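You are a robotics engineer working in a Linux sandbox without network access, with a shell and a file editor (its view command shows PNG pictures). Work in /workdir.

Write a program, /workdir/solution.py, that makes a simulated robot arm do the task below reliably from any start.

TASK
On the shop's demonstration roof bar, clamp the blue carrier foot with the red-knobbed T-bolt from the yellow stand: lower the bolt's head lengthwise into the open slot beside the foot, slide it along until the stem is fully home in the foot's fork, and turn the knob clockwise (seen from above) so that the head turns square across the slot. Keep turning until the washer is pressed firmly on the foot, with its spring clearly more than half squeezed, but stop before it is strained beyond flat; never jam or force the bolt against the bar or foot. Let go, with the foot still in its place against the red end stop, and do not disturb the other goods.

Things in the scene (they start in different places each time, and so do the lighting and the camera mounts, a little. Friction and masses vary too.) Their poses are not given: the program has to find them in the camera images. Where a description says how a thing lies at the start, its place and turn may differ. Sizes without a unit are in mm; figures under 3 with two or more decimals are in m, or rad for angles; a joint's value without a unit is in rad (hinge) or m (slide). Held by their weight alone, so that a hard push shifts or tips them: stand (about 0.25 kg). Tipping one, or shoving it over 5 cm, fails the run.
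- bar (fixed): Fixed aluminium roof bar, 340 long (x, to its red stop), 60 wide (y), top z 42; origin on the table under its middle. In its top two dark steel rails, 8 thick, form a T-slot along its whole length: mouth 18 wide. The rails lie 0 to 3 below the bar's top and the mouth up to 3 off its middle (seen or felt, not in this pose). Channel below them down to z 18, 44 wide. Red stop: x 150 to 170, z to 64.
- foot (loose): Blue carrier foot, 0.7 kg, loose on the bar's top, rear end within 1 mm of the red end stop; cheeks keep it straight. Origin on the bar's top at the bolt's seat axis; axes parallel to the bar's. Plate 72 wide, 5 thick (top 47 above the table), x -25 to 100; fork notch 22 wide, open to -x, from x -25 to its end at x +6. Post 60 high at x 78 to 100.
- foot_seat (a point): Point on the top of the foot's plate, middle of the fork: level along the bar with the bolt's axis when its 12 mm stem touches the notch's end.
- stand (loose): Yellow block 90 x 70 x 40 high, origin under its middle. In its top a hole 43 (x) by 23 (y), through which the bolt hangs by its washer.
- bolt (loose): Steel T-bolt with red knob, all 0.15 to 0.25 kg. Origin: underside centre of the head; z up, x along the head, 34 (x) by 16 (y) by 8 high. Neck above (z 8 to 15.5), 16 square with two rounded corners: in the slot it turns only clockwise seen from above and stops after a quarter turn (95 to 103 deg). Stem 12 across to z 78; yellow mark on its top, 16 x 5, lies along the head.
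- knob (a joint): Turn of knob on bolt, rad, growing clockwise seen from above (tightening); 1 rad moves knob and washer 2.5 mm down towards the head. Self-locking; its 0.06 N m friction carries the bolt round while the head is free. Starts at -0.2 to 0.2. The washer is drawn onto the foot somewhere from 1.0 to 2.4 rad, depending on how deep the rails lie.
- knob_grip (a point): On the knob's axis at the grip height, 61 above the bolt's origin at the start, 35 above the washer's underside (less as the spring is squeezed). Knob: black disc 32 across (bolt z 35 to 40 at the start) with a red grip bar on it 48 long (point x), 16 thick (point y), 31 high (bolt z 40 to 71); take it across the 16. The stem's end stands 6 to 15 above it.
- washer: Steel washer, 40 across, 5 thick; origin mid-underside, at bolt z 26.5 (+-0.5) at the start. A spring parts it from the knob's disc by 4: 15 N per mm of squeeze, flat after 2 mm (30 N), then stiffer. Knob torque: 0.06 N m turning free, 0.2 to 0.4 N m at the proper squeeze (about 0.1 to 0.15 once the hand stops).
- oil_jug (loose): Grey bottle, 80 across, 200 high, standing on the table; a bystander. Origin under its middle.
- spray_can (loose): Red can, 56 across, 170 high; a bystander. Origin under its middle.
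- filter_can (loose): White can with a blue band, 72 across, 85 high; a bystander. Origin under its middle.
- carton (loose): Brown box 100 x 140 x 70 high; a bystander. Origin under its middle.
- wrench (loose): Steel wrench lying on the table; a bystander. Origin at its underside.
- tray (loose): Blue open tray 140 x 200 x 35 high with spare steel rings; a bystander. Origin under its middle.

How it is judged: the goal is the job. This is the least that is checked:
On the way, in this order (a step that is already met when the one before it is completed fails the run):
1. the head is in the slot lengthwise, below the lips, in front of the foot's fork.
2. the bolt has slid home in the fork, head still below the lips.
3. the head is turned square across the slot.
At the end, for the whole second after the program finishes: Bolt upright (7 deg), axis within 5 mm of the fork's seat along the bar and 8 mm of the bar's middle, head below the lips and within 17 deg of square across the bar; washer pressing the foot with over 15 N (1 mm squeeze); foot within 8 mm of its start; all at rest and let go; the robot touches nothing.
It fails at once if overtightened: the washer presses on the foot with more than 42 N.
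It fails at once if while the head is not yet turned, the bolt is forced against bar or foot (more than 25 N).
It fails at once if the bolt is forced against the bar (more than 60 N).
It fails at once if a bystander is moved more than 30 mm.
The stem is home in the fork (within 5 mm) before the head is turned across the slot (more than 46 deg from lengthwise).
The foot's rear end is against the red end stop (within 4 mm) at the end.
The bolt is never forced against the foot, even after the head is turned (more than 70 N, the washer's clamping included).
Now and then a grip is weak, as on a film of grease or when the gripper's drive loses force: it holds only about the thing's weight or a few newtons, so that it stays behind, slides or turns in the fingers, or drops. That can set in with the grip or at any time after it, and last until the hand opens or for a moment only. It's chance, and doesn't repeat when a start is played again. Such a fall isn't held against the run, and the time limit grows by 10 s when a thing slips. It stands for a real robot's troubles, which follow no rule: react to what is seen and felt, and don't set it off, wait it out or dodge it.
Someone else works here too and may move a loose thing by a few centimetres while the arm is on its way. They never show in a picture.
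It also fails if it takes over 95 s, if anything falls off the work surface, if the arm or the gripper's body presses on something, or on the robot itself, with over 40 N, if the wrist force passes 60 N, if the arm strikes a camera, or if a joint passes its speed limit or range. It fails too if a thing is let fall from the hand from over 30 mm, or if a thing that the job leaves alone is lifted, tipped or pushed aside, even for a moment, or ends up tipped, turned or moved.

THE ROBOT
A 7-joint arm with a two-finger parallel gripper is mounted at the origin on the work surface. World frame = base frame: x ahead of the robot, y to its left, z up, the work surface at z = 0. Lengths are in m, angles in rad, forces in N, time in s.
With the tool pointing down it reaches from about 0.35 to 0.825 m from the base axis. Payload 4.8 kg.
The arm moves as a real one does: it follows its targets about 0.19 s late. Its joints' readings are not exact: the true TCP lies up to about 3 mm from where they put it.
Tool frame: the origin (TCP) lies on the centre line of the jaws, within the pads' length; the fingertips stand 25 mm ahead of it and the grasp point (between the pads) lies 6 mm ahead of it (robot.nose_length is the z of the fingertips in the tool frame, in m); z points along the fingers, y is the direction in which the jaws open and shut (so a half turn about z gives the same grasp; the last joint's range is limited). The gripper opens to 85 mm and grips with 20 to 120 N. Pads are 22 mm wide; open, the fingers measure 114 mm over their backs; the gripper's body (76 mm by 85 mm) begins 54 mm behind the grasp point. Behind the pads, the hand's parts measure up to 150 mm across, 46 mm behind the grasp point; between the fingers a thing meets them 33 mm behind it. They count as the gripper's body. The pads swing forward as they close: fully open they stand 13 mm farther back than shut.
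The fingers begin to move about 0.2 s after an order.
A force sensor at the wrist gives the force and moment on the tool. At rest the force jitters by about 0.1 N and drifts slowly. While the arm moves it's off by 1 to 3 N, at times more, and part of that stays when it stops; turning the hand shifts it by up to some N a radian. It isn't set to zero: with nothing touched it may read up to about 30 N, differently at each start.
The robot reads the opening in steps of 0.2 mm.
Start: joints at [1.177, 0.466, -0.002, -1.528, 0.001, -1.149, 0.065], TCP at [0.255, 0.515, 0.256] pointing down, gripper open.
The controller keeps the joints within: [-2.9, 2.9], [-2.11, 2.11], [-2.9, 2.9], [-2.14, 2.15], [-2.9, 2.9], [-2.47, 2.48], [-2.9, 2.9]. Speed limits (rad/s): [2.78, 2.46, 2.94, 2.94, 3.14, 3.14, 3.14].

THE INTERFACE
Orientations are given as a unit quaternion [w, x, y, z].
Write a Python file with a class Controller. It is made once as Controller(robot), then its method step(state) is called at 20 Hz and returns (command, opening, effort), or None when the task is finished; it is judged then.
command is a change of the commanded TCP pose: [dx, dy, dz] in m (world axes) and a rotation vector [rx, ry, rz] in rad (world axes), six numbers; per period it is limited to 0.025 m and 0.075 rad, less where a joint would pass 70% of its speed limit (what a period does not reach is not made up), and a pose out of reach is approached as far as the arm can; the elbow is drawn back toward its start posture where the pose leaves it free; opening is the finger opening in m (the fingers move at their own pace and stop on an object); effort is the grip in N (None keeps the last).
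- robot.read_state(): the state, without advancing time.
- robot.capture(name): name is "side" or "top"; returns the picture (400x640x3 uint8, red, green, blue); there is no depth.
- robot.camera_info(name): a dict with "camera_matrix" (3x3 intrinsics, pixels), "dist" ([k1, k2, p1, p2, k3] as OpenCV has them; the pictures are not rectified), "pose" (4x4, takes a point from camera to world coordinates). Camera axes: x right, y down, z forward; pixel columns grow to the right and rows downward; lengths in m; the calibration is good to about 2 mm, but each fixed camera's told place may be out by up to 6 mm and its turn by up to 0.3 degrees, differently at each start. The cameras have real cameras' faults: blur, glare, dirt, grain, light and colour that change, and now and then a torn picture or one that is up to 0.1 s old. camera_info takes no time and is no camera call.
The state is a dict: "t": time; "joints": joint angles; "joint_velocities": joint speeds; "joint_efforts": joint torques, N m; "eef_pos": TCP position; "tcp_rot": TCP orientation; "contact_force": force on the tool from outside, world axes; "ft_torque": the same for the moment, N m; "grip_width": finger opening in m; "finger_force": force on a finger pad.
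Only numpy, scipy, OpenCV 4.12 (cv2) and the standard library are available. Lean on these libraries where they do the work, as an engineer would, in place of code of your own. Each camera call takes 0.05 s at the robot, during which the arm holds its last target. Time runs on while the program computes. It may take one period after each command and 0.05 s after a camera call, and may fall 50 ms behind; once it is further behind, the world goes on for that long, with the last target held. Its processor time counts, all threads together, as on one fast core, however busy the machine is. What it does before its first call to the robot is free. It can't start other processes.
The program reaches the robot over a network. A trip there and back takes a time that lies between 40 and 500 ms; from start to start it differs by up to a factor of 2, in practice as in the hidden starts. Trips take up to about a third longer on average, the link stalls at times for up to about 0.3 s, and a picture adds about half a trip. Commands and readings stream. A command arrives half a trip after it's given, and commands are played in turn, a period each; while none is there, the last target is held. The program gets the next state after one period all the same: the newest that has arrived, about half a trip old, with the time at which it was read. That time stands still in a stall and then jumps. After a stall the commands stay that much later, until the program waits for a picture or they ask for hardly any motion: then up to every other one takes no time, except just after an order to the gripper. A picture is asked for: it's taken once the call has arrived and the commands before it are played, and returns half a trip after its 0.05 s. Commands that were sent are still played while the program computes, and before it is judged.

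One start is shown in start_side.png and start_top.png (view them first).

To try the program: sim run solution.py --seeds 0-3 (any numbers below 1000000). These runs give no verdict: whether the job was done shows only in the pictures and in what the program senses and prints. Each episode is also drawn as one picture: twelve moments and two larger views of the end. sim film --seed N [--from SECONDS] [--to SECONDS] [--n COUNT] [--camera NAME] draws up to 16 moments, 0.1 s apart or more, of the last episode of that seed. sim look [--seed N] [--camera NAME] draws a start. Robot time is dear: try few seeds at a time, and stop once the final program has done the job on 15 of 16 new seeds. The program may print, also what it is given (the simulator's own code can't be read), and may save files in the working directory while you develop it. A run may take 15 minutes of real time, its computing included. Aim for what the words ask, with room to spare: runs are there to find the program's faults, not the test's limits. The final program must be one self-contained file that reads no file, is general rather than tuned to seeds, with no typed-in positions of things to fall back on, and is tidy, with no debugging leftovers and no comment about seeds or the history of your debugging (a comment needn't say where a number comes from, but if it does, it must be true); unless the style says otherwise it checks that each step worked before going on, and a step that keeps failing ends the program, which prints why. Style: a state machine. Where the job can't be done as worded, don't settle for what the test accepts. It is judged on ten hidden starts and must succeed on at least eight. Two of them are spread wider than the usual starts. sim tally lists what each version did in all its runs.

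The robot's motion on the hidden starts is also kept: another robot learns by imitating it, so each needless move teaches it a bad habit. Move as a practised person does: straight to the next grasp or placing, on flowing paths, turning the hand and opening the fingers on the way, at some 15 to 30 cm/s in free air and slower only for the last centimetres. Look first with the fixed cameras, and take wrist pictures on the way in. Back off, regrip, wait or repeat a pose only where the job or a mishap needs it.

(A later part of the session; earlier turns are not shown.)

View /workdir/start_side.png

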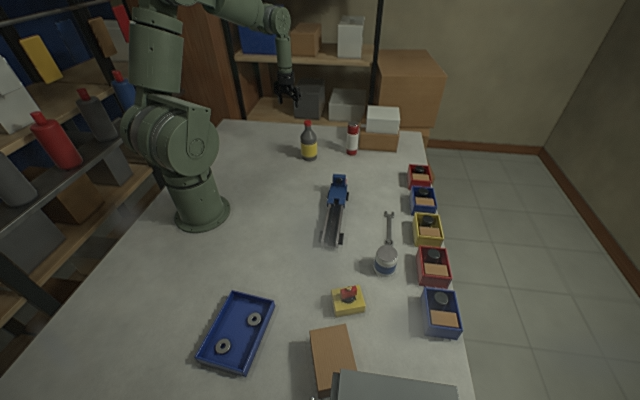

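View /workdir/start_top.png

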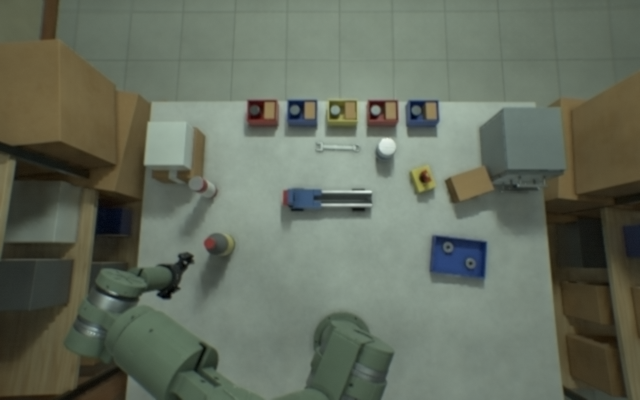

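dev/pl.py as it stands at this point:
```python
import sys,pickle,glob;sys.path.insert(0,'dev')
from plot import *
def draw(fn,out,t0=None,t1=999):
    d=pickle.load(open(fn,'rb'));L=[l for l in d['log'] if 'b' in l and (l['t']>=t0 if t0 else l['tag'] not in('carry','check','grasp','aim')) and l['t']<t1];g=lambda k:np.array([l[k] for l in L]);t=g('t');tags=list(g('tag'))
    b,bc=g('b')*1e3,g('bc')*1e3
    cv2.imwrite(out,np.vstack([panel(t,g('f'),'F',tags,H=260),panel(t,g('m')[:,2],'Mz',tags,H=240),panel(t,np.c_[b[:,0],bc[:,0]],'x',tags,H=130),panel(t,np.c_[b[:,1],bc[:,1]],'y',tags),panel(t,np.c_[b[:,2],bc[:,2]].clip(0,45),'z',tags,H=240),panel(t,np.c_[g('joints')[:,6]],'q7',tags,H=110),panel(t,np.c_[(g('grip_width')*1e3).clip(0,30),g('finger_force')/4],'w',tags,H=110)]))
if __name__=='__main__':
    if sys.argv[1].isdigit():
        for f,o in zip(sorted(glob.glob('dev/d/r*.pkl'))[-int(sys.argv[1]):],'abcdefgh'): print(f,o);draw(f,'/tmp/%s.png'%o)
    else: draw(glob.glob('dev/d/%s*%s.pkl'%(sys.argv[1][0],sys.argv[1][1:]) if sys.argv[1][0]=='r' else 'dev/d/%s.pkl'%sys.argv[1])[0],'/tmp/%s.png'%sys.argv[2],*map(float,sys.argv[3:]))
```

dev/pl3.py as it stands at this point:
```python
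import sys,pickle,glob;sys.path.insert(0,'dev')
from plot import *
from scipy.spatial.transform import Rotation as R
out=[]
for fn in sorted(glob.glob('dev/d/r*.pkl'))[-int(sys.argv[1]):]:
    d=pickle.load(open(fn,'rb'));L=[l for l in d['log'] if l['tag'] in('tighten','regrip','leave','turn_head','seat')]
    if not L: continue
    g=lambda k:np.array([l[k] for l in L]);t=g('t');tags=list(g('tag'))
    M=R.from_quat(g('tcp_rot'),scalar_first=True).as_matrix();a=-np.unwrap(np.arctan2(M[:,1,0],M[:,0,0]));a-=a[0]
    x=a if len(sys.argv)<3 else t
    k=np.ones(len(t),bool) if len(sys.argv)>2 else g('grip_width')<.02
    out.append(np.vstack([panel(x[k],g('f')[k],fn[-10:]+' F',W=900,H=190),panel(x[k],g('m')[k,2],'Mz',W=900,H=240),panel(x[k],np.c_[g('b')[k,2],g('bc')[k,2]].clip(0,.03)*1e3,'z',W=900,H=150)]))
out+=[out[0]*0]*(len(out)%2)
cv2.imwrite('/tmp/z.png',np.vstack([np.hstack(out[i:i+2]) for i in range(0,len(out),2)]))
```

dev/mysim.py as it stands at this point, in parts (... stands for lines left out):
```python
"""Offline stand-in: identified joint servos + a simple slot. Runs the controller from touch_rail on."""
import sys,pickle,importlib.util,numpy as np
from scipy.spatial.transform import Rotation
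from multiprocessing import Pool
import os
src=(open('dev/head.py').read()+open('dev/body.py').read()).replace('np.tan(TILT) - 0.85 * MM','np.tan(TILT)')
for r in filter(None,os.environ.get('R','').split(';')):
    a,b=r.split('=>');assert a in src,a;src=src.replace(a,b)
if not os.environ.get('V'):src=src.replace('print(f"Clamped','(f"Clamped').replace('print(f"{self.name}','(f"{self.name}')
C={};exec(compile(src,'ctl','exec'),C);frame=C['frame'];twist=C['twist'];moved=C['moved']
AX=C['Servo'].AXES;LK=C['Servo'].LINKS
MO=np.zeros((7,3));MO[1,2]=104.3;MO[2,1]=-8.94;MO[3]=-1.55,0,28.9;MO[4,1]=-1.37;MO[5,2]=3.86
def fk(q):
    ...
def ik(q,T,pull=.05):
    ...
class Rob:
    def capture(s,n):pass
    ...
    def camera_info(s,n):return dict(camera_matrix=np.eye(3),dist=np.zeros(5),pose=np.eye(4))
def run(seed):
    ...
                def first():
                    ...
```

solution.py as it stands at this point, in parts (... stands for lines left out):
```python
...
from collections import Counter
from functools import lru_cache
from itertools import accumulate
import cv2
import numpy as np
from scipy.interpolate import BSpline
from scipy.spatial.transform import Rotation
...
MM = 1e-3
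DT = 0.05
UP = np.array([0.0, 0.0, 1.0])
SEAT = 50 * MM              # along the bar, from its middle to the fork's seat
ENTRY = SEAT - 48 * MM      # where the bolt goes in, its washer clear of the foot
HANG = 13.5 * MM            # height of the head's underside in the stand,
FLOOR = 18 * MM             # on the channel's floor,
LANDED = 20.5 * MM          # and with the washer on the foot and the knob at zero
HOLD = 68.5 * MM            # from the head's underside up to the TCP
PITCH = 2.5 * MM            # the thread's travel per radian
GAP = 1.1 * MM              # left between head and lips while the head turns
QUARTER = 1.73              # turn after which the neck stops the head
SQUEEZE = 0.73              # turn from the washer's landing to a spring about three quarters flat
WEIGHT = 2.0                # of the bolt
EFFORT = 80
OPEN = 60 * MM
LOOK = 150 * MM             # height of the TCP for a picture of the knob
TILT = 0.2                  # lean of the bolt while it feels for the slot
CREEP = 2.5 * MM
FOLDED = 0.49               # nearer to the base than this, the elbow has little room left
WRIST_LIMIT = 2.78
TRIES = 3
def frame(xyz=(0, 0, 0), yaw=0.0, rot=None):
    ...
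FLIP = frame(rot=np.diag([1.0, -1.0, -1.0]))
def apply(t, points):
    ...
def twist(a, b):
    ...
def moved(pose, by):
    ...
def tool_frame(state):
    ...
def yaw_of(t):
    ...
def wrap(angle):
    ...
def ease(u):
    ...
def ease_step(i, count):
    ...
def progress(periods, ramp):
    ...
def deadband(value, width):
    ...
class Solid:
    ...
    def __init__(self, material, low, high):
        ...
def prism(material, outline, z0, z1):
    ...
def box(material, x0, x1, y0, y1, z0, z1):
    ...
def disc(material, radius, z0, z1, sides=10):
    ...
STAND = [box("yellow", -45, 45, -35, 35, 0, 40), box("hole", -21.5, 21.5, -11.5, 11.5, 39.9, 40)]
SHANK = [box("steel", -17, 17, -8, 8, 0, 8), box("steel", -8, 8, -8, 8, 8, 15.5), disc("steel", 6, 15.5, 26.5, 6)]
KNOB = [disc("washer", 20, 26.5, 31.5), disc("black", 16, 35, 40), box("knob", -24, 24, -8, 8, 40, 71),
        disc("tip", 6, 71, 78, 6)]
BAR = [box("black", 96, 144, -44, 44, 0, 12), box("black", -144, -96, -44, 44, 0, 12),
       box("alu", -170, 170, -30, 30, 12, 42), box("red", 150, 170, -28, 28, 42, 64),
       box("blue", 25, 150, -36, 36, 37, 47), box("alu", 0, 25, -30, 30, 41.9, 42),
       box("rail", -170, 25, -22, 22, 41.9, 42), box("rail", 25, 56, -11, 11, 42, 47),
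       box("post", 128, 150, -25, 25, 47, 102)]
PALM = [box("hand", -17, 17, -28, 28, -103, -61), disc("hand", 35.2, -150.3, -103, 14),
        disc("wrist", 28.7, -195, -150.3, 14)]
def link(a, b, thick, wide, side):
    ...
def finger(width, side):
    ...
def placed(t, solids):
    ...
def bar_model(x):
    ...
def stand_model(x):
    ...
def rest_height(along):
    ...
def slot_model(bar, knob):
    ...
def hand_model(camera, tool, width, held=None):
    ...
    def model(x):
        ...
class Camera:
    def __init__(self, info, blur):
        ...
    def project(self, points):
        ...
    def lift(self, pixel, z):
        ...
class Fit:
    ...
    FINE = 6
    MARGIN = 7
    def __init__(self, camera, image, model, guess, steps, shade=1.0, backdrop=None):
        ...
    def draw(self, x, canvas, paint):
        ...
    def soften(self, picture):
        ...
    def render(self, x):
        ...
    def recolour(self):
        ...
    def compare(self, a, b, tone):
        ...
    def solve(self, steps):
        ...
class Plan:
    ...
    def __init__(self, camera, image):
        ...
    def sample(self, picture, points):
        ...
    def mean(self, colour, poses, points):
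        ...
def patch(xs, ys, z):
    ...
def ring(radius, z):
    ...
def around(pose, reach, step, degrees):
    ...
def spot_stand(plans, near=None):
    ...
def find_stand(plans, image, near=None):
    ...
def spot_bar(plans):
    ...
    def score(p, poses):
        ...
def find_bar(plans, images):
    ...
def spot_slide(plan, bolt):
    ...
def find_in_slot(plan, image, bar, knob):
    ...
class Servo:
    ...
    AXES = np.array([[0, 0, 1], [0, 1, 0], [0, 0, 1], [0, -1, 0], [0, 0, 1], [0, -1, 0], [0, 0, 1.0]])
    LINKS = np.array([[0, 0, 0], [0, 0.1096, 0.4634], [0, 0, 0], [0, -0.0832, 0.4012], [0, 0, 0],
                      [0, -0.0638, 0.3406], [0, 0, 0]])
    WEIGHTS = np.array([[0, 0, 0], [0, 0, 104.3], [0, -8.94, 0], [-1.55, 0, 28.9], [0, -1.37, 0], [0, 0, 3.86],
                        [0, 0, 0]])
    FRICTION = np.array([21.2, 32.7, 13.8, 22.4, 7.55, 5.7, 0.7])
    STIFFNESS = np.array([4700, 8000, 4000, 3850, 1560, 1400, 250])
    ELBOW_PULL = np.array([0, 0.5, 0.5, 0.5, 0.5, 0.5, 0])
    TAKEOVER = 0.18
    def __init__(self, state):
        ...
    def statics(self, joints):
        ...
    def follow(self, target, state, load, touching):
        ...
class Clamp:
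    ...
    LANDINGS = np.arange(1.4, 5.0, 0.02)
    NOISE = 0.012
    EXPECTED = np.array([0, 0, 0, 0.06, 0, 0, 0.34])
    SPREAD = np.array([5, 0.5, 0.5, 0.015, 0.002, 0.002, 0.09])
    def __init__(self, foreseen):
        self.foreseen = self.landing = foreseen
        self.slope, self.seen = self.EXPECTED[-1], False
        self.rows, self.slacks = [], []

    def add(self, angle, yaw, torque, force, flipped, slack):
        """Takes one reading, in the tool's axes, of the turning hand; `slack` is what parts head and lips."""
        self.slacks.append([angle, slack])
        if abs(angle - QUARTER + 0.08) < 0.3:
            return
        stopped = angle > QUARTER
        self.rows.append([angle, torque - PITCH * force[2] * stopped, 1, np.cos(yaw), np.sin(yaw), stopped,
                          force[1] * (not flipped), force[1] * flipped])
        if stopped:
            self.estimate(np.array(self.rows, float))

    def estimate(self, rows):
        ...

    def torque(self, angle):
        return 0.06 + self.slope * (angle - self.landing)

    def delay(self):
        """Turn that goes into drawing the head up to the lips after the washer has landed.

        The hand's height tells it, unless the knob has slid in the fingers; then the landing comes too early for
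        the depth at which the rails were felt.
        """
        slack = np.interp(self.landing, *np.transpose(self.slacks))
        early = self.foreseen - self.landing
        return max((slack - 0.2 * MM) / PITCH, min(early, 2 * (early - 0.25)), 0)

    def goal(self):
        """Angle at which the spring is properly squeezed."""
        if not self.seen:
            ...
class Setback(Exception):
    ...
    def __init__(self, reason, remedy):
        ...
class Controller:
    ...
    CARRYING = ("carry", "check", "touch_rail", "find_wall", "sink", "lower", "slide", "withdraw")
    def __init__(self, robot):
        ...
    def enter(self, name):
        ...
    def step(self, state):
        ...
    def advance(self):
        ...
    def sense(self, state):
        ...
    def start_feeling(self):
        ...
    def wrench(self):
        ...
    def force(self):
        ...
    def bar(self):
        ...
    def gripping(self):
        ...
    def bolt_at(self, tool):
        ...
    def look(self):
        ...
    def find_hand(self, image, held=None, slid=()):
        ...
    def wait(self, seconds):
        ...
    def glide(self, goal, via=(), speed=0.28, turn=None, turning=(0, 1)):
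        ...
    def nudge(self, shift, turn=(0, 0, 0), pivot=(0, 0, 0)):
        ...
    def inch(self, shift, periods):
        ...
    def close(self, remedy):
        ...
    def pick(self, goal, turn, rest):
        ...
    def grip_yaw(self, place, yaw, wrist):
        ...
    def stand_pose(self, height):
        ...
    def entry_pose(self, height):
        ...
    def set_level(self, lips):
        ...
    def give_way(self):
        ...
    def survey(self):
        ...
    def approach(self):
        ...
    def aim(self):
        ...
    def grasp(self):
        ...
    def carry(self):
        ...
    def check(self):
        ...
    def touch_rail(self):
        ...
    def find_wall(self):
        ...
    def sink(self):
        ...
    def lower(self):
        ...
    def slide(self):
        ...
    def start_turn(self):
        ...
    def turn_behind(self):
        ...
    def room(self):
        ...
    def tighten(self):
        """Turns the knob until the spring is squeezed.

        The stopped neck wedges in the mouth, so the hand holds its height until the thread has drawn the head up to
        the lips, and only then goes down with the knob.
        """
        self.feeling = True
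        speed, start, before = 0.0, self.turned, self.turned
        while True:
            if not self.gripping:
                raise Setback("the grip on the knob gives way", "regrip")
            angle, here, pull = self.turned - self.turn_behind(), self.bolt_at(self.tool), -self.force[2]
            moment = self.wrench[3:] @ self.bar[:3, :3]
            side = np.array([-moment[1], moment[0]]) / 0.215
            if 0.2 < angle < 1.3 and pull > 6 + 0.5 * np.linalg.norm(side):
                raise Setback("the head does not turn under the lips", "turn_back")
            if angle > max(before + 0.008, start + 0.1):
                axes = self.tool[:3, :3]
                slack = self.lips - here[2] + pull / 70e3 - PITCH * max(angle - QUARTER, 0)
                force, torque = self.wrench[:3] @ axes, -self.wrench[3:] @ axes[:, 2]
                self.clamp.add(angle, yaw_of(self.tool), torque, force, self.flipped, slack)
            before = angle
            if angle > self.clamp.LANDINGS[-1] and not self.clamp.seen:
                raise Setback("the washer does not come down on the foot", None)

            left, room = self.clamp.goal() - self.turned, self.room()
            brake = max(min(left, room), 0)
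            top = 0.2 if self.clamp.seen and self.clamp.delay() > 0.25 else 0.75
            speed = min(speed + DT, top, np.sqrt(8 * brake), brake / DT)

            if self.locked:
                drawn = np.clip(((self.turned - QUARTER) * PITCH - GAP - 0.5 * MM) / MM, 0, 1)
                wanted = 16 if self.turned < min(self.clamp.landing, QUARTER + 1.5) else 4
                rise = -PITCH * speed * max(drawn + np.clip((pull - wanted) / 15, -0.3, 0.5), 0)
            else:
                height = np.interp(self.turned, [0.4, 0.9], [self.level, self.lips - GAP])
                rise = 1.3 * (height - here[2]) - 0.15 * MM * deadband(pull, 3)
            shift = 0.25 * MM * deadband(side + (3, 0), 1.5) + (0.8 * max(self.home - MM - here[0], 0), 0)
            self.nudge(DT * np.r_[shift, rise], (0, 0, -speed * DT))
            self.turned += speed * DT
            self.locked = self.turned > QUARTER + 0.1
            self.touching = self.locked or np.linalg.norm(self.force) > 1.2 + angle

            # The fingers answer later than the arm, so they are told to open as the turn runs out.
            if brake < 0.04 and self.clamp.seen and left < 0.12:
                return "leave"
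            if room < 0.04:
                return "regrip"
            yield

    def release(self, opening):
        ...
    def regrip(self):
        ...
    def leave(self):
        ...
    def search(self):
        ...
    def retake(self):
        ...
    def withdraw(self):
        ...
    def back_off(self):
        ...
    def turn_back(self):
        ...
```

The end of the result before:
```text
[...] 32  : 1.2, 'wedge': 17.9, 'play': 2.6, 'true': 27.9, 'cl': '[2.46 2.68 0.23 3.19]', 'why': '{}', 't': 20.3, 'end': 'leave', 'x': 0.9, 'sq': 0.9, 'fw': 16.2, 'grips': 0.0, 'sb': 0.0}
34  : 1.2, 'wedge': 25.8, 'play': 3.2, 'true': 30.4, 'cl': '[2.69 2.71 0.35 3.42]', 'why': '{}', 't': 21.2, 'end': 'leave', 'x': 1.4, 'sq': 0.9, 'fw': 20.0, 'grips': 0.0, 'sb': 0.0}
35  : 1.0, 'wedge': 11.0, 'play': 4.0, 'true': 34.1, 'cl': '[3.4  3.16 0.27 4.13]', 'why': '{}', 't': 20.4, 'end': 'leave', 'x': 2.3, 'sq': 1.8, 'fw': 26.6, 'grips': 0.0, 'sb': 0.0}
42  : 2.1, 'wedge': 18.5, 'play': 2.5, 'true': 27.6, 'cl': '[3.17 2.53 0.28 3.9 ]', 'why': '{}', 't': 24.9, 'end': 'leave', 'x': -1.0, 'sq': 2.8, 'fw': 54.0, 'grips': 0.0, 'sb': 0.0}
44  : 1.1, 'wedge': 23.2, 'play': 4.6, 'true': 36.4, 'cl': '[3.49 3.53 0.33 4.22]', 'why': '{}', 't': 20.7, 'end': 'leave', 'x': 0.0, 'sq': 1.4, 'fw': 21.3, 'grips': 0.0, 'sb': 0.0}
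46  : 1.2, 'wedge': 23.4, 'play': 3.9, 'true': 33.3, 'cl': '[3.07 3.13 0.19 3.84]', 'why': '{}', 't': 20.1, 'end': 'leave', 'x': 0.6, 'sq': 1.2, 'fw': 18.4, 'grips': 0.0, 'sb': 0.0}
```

```bash
cd /workdir; export OMP_NUM_THREADS=1; python3 - <<'E'
s=open('dev/body.py').read()
def rep(a,b):
    global s
    assert a in s,a
    s=s.replace(a,b)
rep("""        slack = np.interp(self.landing, *np.transpose(self.slacks))
        early = self.foreseen - self.landing
        return max((slack - 0.2 * MM) / PITCH, min(early, 2 * (early - 0.25)), 0)
""","""        early = self.foreseen - self.landing
        if self.pull < 6:
            return max(early, 0.25)
        slack = np.interp(self.landing, *np.transpose(self.slacks))
        return max((slack - 0.2 * MM) / PITCH, min(early, 2 * (early - 0.25)), 0)
""")
rep("""        The hand's height tells it, unless the knob has slid in the fingers; then the landing comes too early for
        the depth at which the rails were felt.""","""        The hand's height tells it, unless the knob has slid in the fingers; then the hand has felt no pull, or the
        landing comes too early for the depth at which the rails were felt.""")
rep("self.rows, self.slacks = [], []","self.rows, self.slacks, self.pull = [], [], 0.0")
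rep("        stopped = angle > QUARTER\n","        stopped = angle > QUARTER\n        self.pull = max(self.pull, force[2] * stopped)\n")
rep("speed, start, before = 0.0, self.turned, self.turned","speed, due = 0.0, self.turned + 0.1")
rep("            if angle > max(before + 0.008, start + 0.1):\n                axes = self.tool[:3, :3]\n","            if angle > due:\n                due, axes = angle + 0.015, self.tool[:3, :3]\n")
rep("            before = angle\n","")
rep("brake = max(min(left, room), 0)","brake = max(min(left if self.clamp.seen else max(left, 0.01), room), 0)")
rep("self.clamp.delay() > 0.25","self.clamp.delay() > 0.2")
open('dev/body.py','w').write(s)
E
sh dev/mk; python3 dev/mysim.py 0-95 none | grep '{'; echo; GREASE=1 python3 dev/mysim.py 0-47 none | sed "s/{.*'gap'/ /"; python3 dev/pl.py m42 a 13
```

```text
27 {'peak': 10.4, 'zmax': -1.9, 'zmin': 2.3, 'peak2': 31.2, 'peakat': 'sink', 'peak2at': 'tighten', 'gap': 1.2, 'wedge': 16.1, 'play': 5.6, 'true': 40.4, 'cl': '[3.93 4.05 0.31 4.65]', 'why': '{}', 't': 24.6, 'end': 'leave', 'x': 0.6, 'sq': 1.4, 'fw': 21.3, 'grips': 1.0, 'sb': 0.0}
35 {'peak': 18.2, 'zmax': -1.4, 'zmin': 1.5, 'peak2': 22.3, 'peakat': 'sink', 'peak2at': 'leave', 'gap': 1.0, 'wedge': 11.0, 'play': 4.0, 'true': 34.1, 'cl': '[3.4  3.16 0.27 4.13]', 'why': '{}', 't': 20.4, 'end': 'leave', 'x': 2.4, 'sq': 1.8, 'fw': 26.8, 'grips': 0.0, 'sb': 0.0}
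42 {'peak': 11.5, 'zmax': -0.2, 'zmin': 0.5, 'peak2': 23.5, 'peakat': 'sink', 'peak2at': 'tighten', 'gap': 2.1, 'wedge': 18.5, 'play': 2.5, 'true': 27.6, 'cl': '[1.95 2.53 0.14 3.31]', 'why': '{}', 't': 22.8, 'end': 'leave', 'x': 1.3, 'sq': 1.4, 'fw': 20.3, 'grips': 0.0, 'sb': 0.0}

0  : 1.0, 'wedge': 23.4, 'play': 3.9, 'true': 33.2, 'cl': '[3.15 3.36 0.32 3.88]', 'why': '{}', 't': 22.7, 'end': 'leave', 'x': 1.1, 'sq': 1.4, 'fw': 20.8, 'grips': 0.0, 'sb': 0.0}
4  : 0.8, 'wedge': 27.7, 'play': 3.0, 'true': 29.2, 'cl': '[2.7  2.85 0.32 3.43]', 'why': '{}', 't': 20.8, 'end': 'leave', 'x': 1.4, 'sq': 1.3, 'fw': 19.1, 'grips': 0.0, 'sb': 0.0}
13  : 1.3, 'wedge': 24.9, 'play': 3.3, 'true': 29.7, 'cl': '[2.52 2.74 0.21 3.47]', 'why': '{}', 't': 21.6, 'end': 'leave', 'x': 1.7, 'sq': 1.2, 'fw': 18.4, 'grips': 0.0, 'sb': 0.0}
14  : 1.1, 'wedge': 17.8, 'play': 3.7, 'true': 32.1, 'cl': '[3.11 2.95 0.25 4.05]', 'why': '{}', 't': 22.9, 'end': 'leave', 'x': 0.9, 'sq': 2.1, 'fw': 32.6, 'grips': 0.0, 'sb': 0.0}
18  : 1.1, 'wedge': 27.1, 'play': 2.9, 'true': 29.3, 'cl': '[2.51 3.06 0.24 3.48]', 'why': '{}', 't': 21.5, 'end': 'leave', 'x': 1.8, 'sq': 1.4, 'fw': 20.4, 'grips': 0.0, 'sb': 0.0}
28  : 1.1, 'wedge': 27.4, 'play': 2.4, 'true': 27.3, 'cl': '[2.3  2.53 0.16 3.25]', 'why': '{}', 't': 21.7, 'end': 'leave', 'x': 2.0, 'sq': 1.3, 'fw': 19.2, 'grips': 0.0, 'sb': 0.0}
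32  : 1.2, 'wedge': 17.9, 'play': 2.6, 'true': 27.9, 'cl': '[2.42 2.68 0.19 3.38]', 'why': '{}', 't': 22.1, 'end': 'leave', 'x': 0.4, 'sq': 1.4, 'fw': 21.7, 'grips': 0.0, 'sb': 0.0}
34  : 1.2, 'wedge': 25.8, 'play': 3.2, 'true': 30.4, 'cl': '[2.67 2.71 0.32 3.39]', 'why': '{}', 't': 21.9, 'end': 'leave', 'x': 1.6, 'sq': 0.8, 'fw': 15.5, 'grips': 0.0, 'sb': 0.0}
35  : 1.0, 'wedge': 11.0, 'play': 4.0, 'true': 34.1, 'cl': '[3.4  3.16 0.28 4.24]', 'why': '{}', 't': 21.7, 'end': 'leave', 'x': 1.5, 'sq': 2.1, 'fw': 32.1, 'grips': 0.0, 'sb': 0.0}
42  : 2.1, 'wedge': 18.5, 'play': 2.5, 'true': 27.6, 'cl': '[3.2  2.53 0.3  3.96]', 'why': '{}', 't': 26.6, 'end': 'leave', 'x': 0.3, 'sq': 3.0, 'fw': 59.5, 'grips': 0.0, 'sb': 0.0}
peak [ 9.67 10.32 12.21 14.66 18.16]
peak2 [ 7.02  9.38 12.69 16.13 19.37]
zmax [-2.04 -1.75 -0.95 -0.02  0.59]
zmin [-0.32  0.4   1.01  2.19  2.98]
t [20.4  20.78 22.02 25.54 26.8 ]
x [-1.09 -0.05  0.62  1.52  2.02]
sq [0.85 1.38 1.72 1.96 2.98]
fw [15.46 20.65 25.79 29.35 59.47]
grips [0. 0. 0. 1. 1.]
```

```bash
cd /workdir; export OMP_NUM_THREADS=1; for p in C:103 D:104 E:100 F:101; do f=${p%:*}; (cat dev/run.py; echo "FAULT='$f'"; cat dev/faults.py) > dev/fault.py; echo == $f; sim run dev/fault.py --seeds ${p#*:} | grep -v "^1 run"; done; python3 dev/pl3.py 4 t
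```

View /tmp/z.png

```text
== C
seed 103: ran (51.13 s, 0.82 s of it while the program computed)
  peaks (forces smoothed over 0.04 s; joint_speed as a share of its limit): {'wrist_N': 34.28, 'joint_speed': 0.37}
  printed:
    id r1799227319580779634
    slide: the bolt is stopped short of the seat; going on with back_off
    slide: the bolt gives way in the fingers; going on with search
    Clamped -3.2 mm from where the seat was seen. The washer landed after 3.33 rad (foreseen 3.41); the turn ended after 4.06 rad at 0.33 N m.
    survey@0.0 approach@0.7 aim@3.8 grasp@4.6 carry@7.3 check@10.2 touch_rail@10.9 find_wall@14.5 sink@16.3 lower@17.8 slide@20.1 back_off@24.4 retake@25.8 slide@28.4 search@35.1 retake@37.0 slide@40.6 tighten@41.5 leave@47.6
    shift=[-9.8  7.7  0. ] bias=[-0.4  0.3 -0.7] touch=[ 2.4 -8.1 40.3] middle=-3.7 lips=24.4 play=4.2 level=22.3 home=46.8 knob=-115.8 found=[39.1 -3.7] onset=[3333.7 3409.4  365.1   55.7]
    {'touch_rail': 2, 'find_wall': 9, 'sink': 14, 'lower': 12, 'slide': 36, 'back_off': 27, 'retake': 20, 'search': 2, 'tighten': 30, 'leave': 26}
seed 103 drawn, picture: /workdir/pics/film_56_103.png
== D
seed 104: ran (44.93 s, 0.88 s of it while the program computed)
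  peaks (forces smoothed over 0.04 s; joint_speed as a share of its limit): {'wrist_N': 23.85, 'joint_speed': 0.39}
  printed:
    id r1799227441813553341
    slide: the bolt gives way in the fingers; going on with search
    Clamped +6.0 mm from where the seat was seen. The washer landed after 3.58 rad (foreseen 3.50); the turn ended after 4.31 rad at 0.31 N m.
    survey@0.0 approach@0.7 aim@4.3 grasp@4.9 carry@7.3 check@9.7 touch_rail@10.3 find_wall@13.3 sink@15.8 lower@17.5 slide@19.8 search@20.7 retake@22.6 slide@26.2 tighten@30.9 regrip@36.6 tighten@40.7 leave@41.5
    shift=[-5.9 -3.8  0. ] bias=[-0.5  0.2 -0.7] touch=[ 2.5 -8.  41.6] middle=-0.2 lips=25.0 play=4.4 level=22.8 home=56.0 knob=36.9 found=[ 8.5 -0.2] onset=[3575.4 3500.7  341.7    0. ]
    {'touch_rail': 2, 'find_wall': 10, 'sink': 14, 'lower': 10, 'slide': 9, 'search': 3, 'retake': 22, 'tighten': 27, 'regrip': 12, 'leave': 14}
seed 104 drawn, picture: /workdir/pics/film_57_104.png
== E
seed 100: ran (34.85 s, 0.73 s of it while the program computed)
  peaks (forces smoothed over 0.04 s; joint_speed as a share of its limit): {'wrist_N': 23.02, 'joint_speed': 0.28}
  printed:
    id r1799227546461726600
    tighten: the grip on the knob gives way; going on with regrip
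    Clamped -1.5 mm from where the seat was seen. The washer landed after 2.96 rad (foreseen 3.11); the turn ended after 3.69 rad at 0.25 N m.
    survey@0.0 approach@0.7 aim@4.2 grasp@5.0 carry@7.3 check@9.5 touch_rail@10.2 find_wall@13.5 sink@15.5 lower@17.2 slide@19.3 tighten@23.2 regrip@27.1 tighten@28.3 leave@31.6
    shift=[ -2.6 -14.1   0. ] bias=[-0.5  0.2 -0.6] touch=[ 2.5 -8.  40.4] middle=-2.4 lips=24.3 play=3.5 level=22.5 home=48.5 knob=127.8 onset=[2964.3 3112.7  262.2    0. ]
    {'touch_rail': 2, 'find_wall': 8, 'sink': 12, 'lower': 10, 'slide': 3, 'tighten': 25, 'regrip': 4, 'leave': 12}
seed 100 drawn, picture: /workdir/pics/film_58_100.png
== F
seed 101: ran (36.72 s, 0.75 s of it while the program computed)
  peaks (forces smoothed over 0.04 s; joint_speed as a share of its limit): {'wrist_N': 19.41, 'joint_speed': 0.29}
  printed:
    id r1799227631783412111
    tighten: the grip on the knob gives way; going on with regrip
    Clamped +2.9 mm from where the seat was seen. The washer landed after 2.47 rad (foreseen 3.29); the turn ended after 3.48 rad at 0.29 N m.
    survey@0.0 approach@0.8 aim@4.2 grasp@5.0 carry@7.4 check@9.5 touch_rail@10.2 find_wall@13.6 sink@16.7 lower@17.8 slide@20.0 tighten@24.8 regrip@26.1 tighten@27.2 leave@33.4
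    shift=[ -1.7 -13.3   0. ] bias=[-0.4  0.3 -0.7] touch=[ 2.4 -8.2 41.1] middle=2.6 lips=23.9 play=3.9 level=22.0 home=52.9 knob=-200.0 onset=[2470.  3292.   231.4  822. ]
    {'touch_rail': 3, 'find_wall': 10, 'sink': 9, 'lower': 8, 'slide': 3, 'tighten': 20, 'regrip': 4, 'leave': 18}
seed 101 drawn, picture: /workdir/pics/film_59_101.png
```

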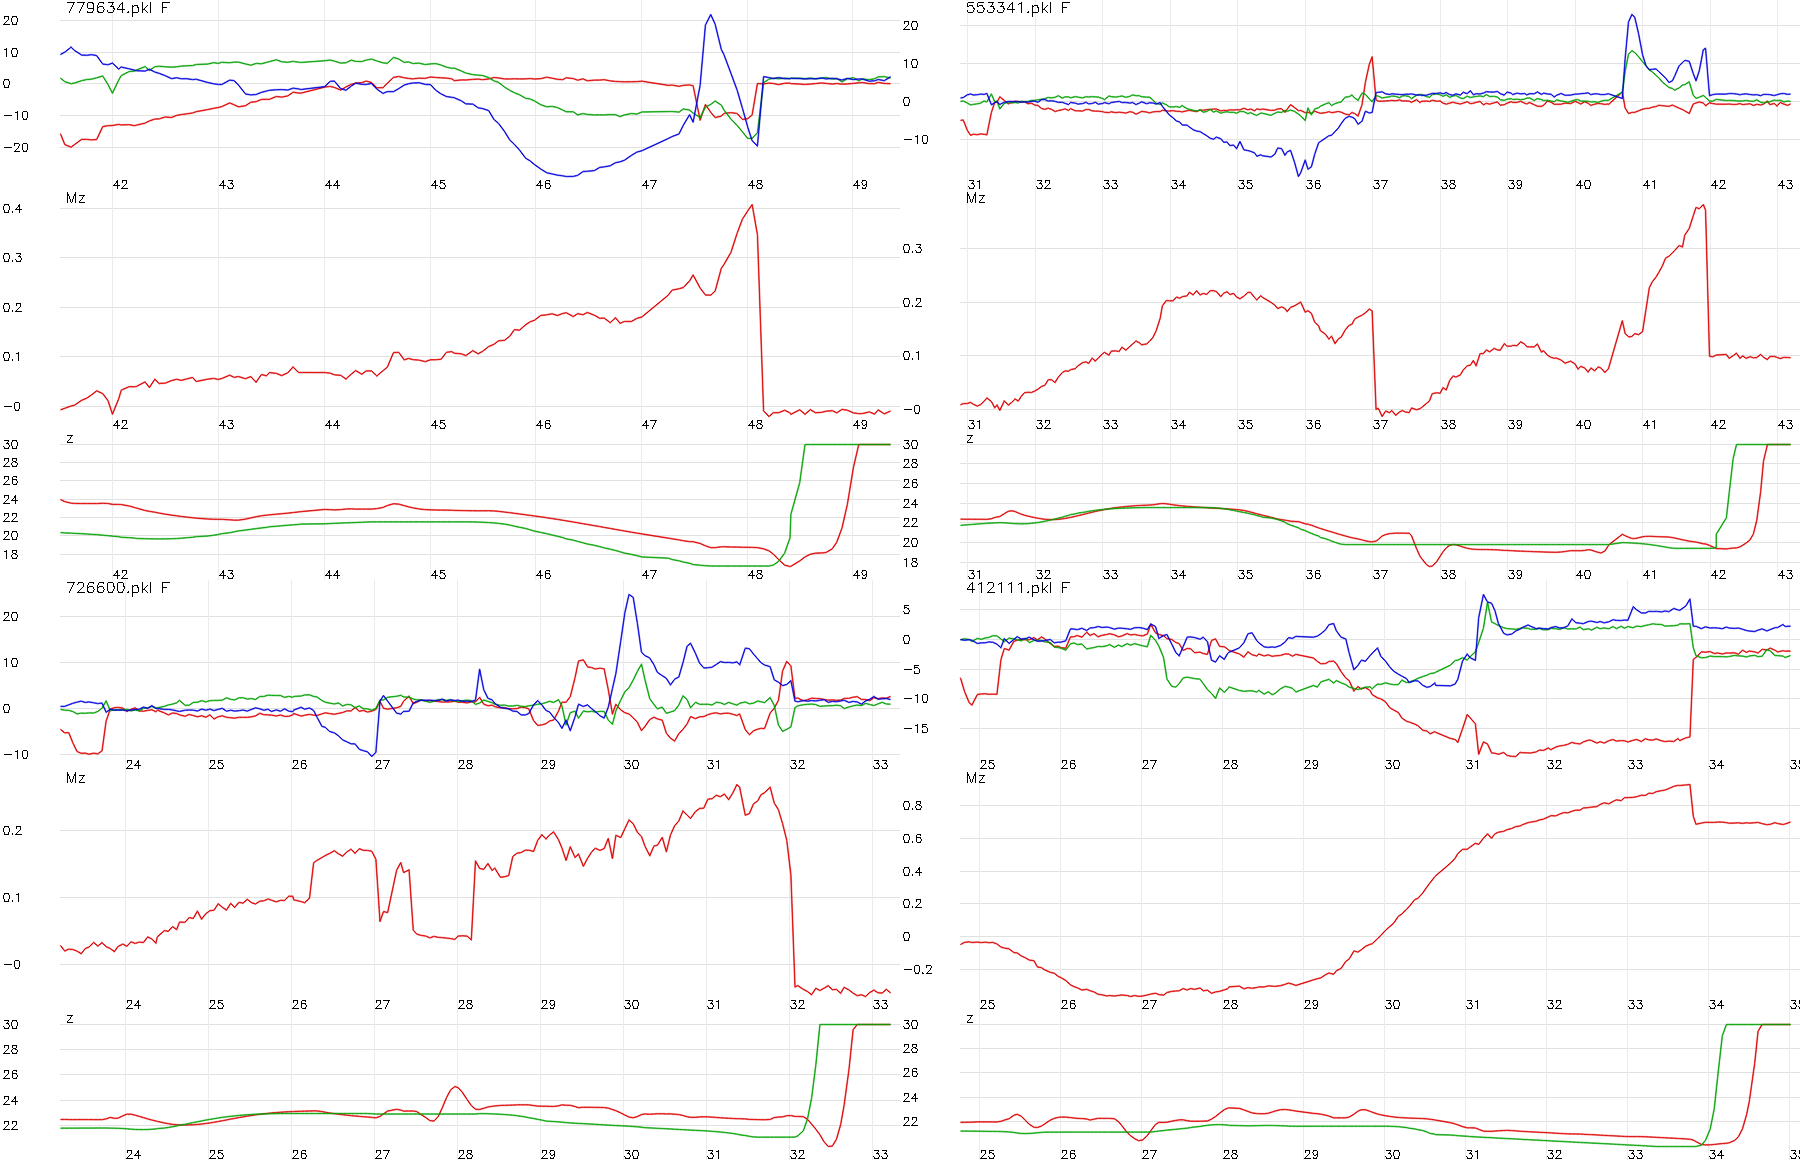

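```bash
cd /workdir; export OMP_NUM_THREADS=1; python3 dev/pl.py r9580779634 a 19 44; python3 dev/pl.py r3336677940 b 19 30
```

View /tmp/a.png

View /tmp/b.png

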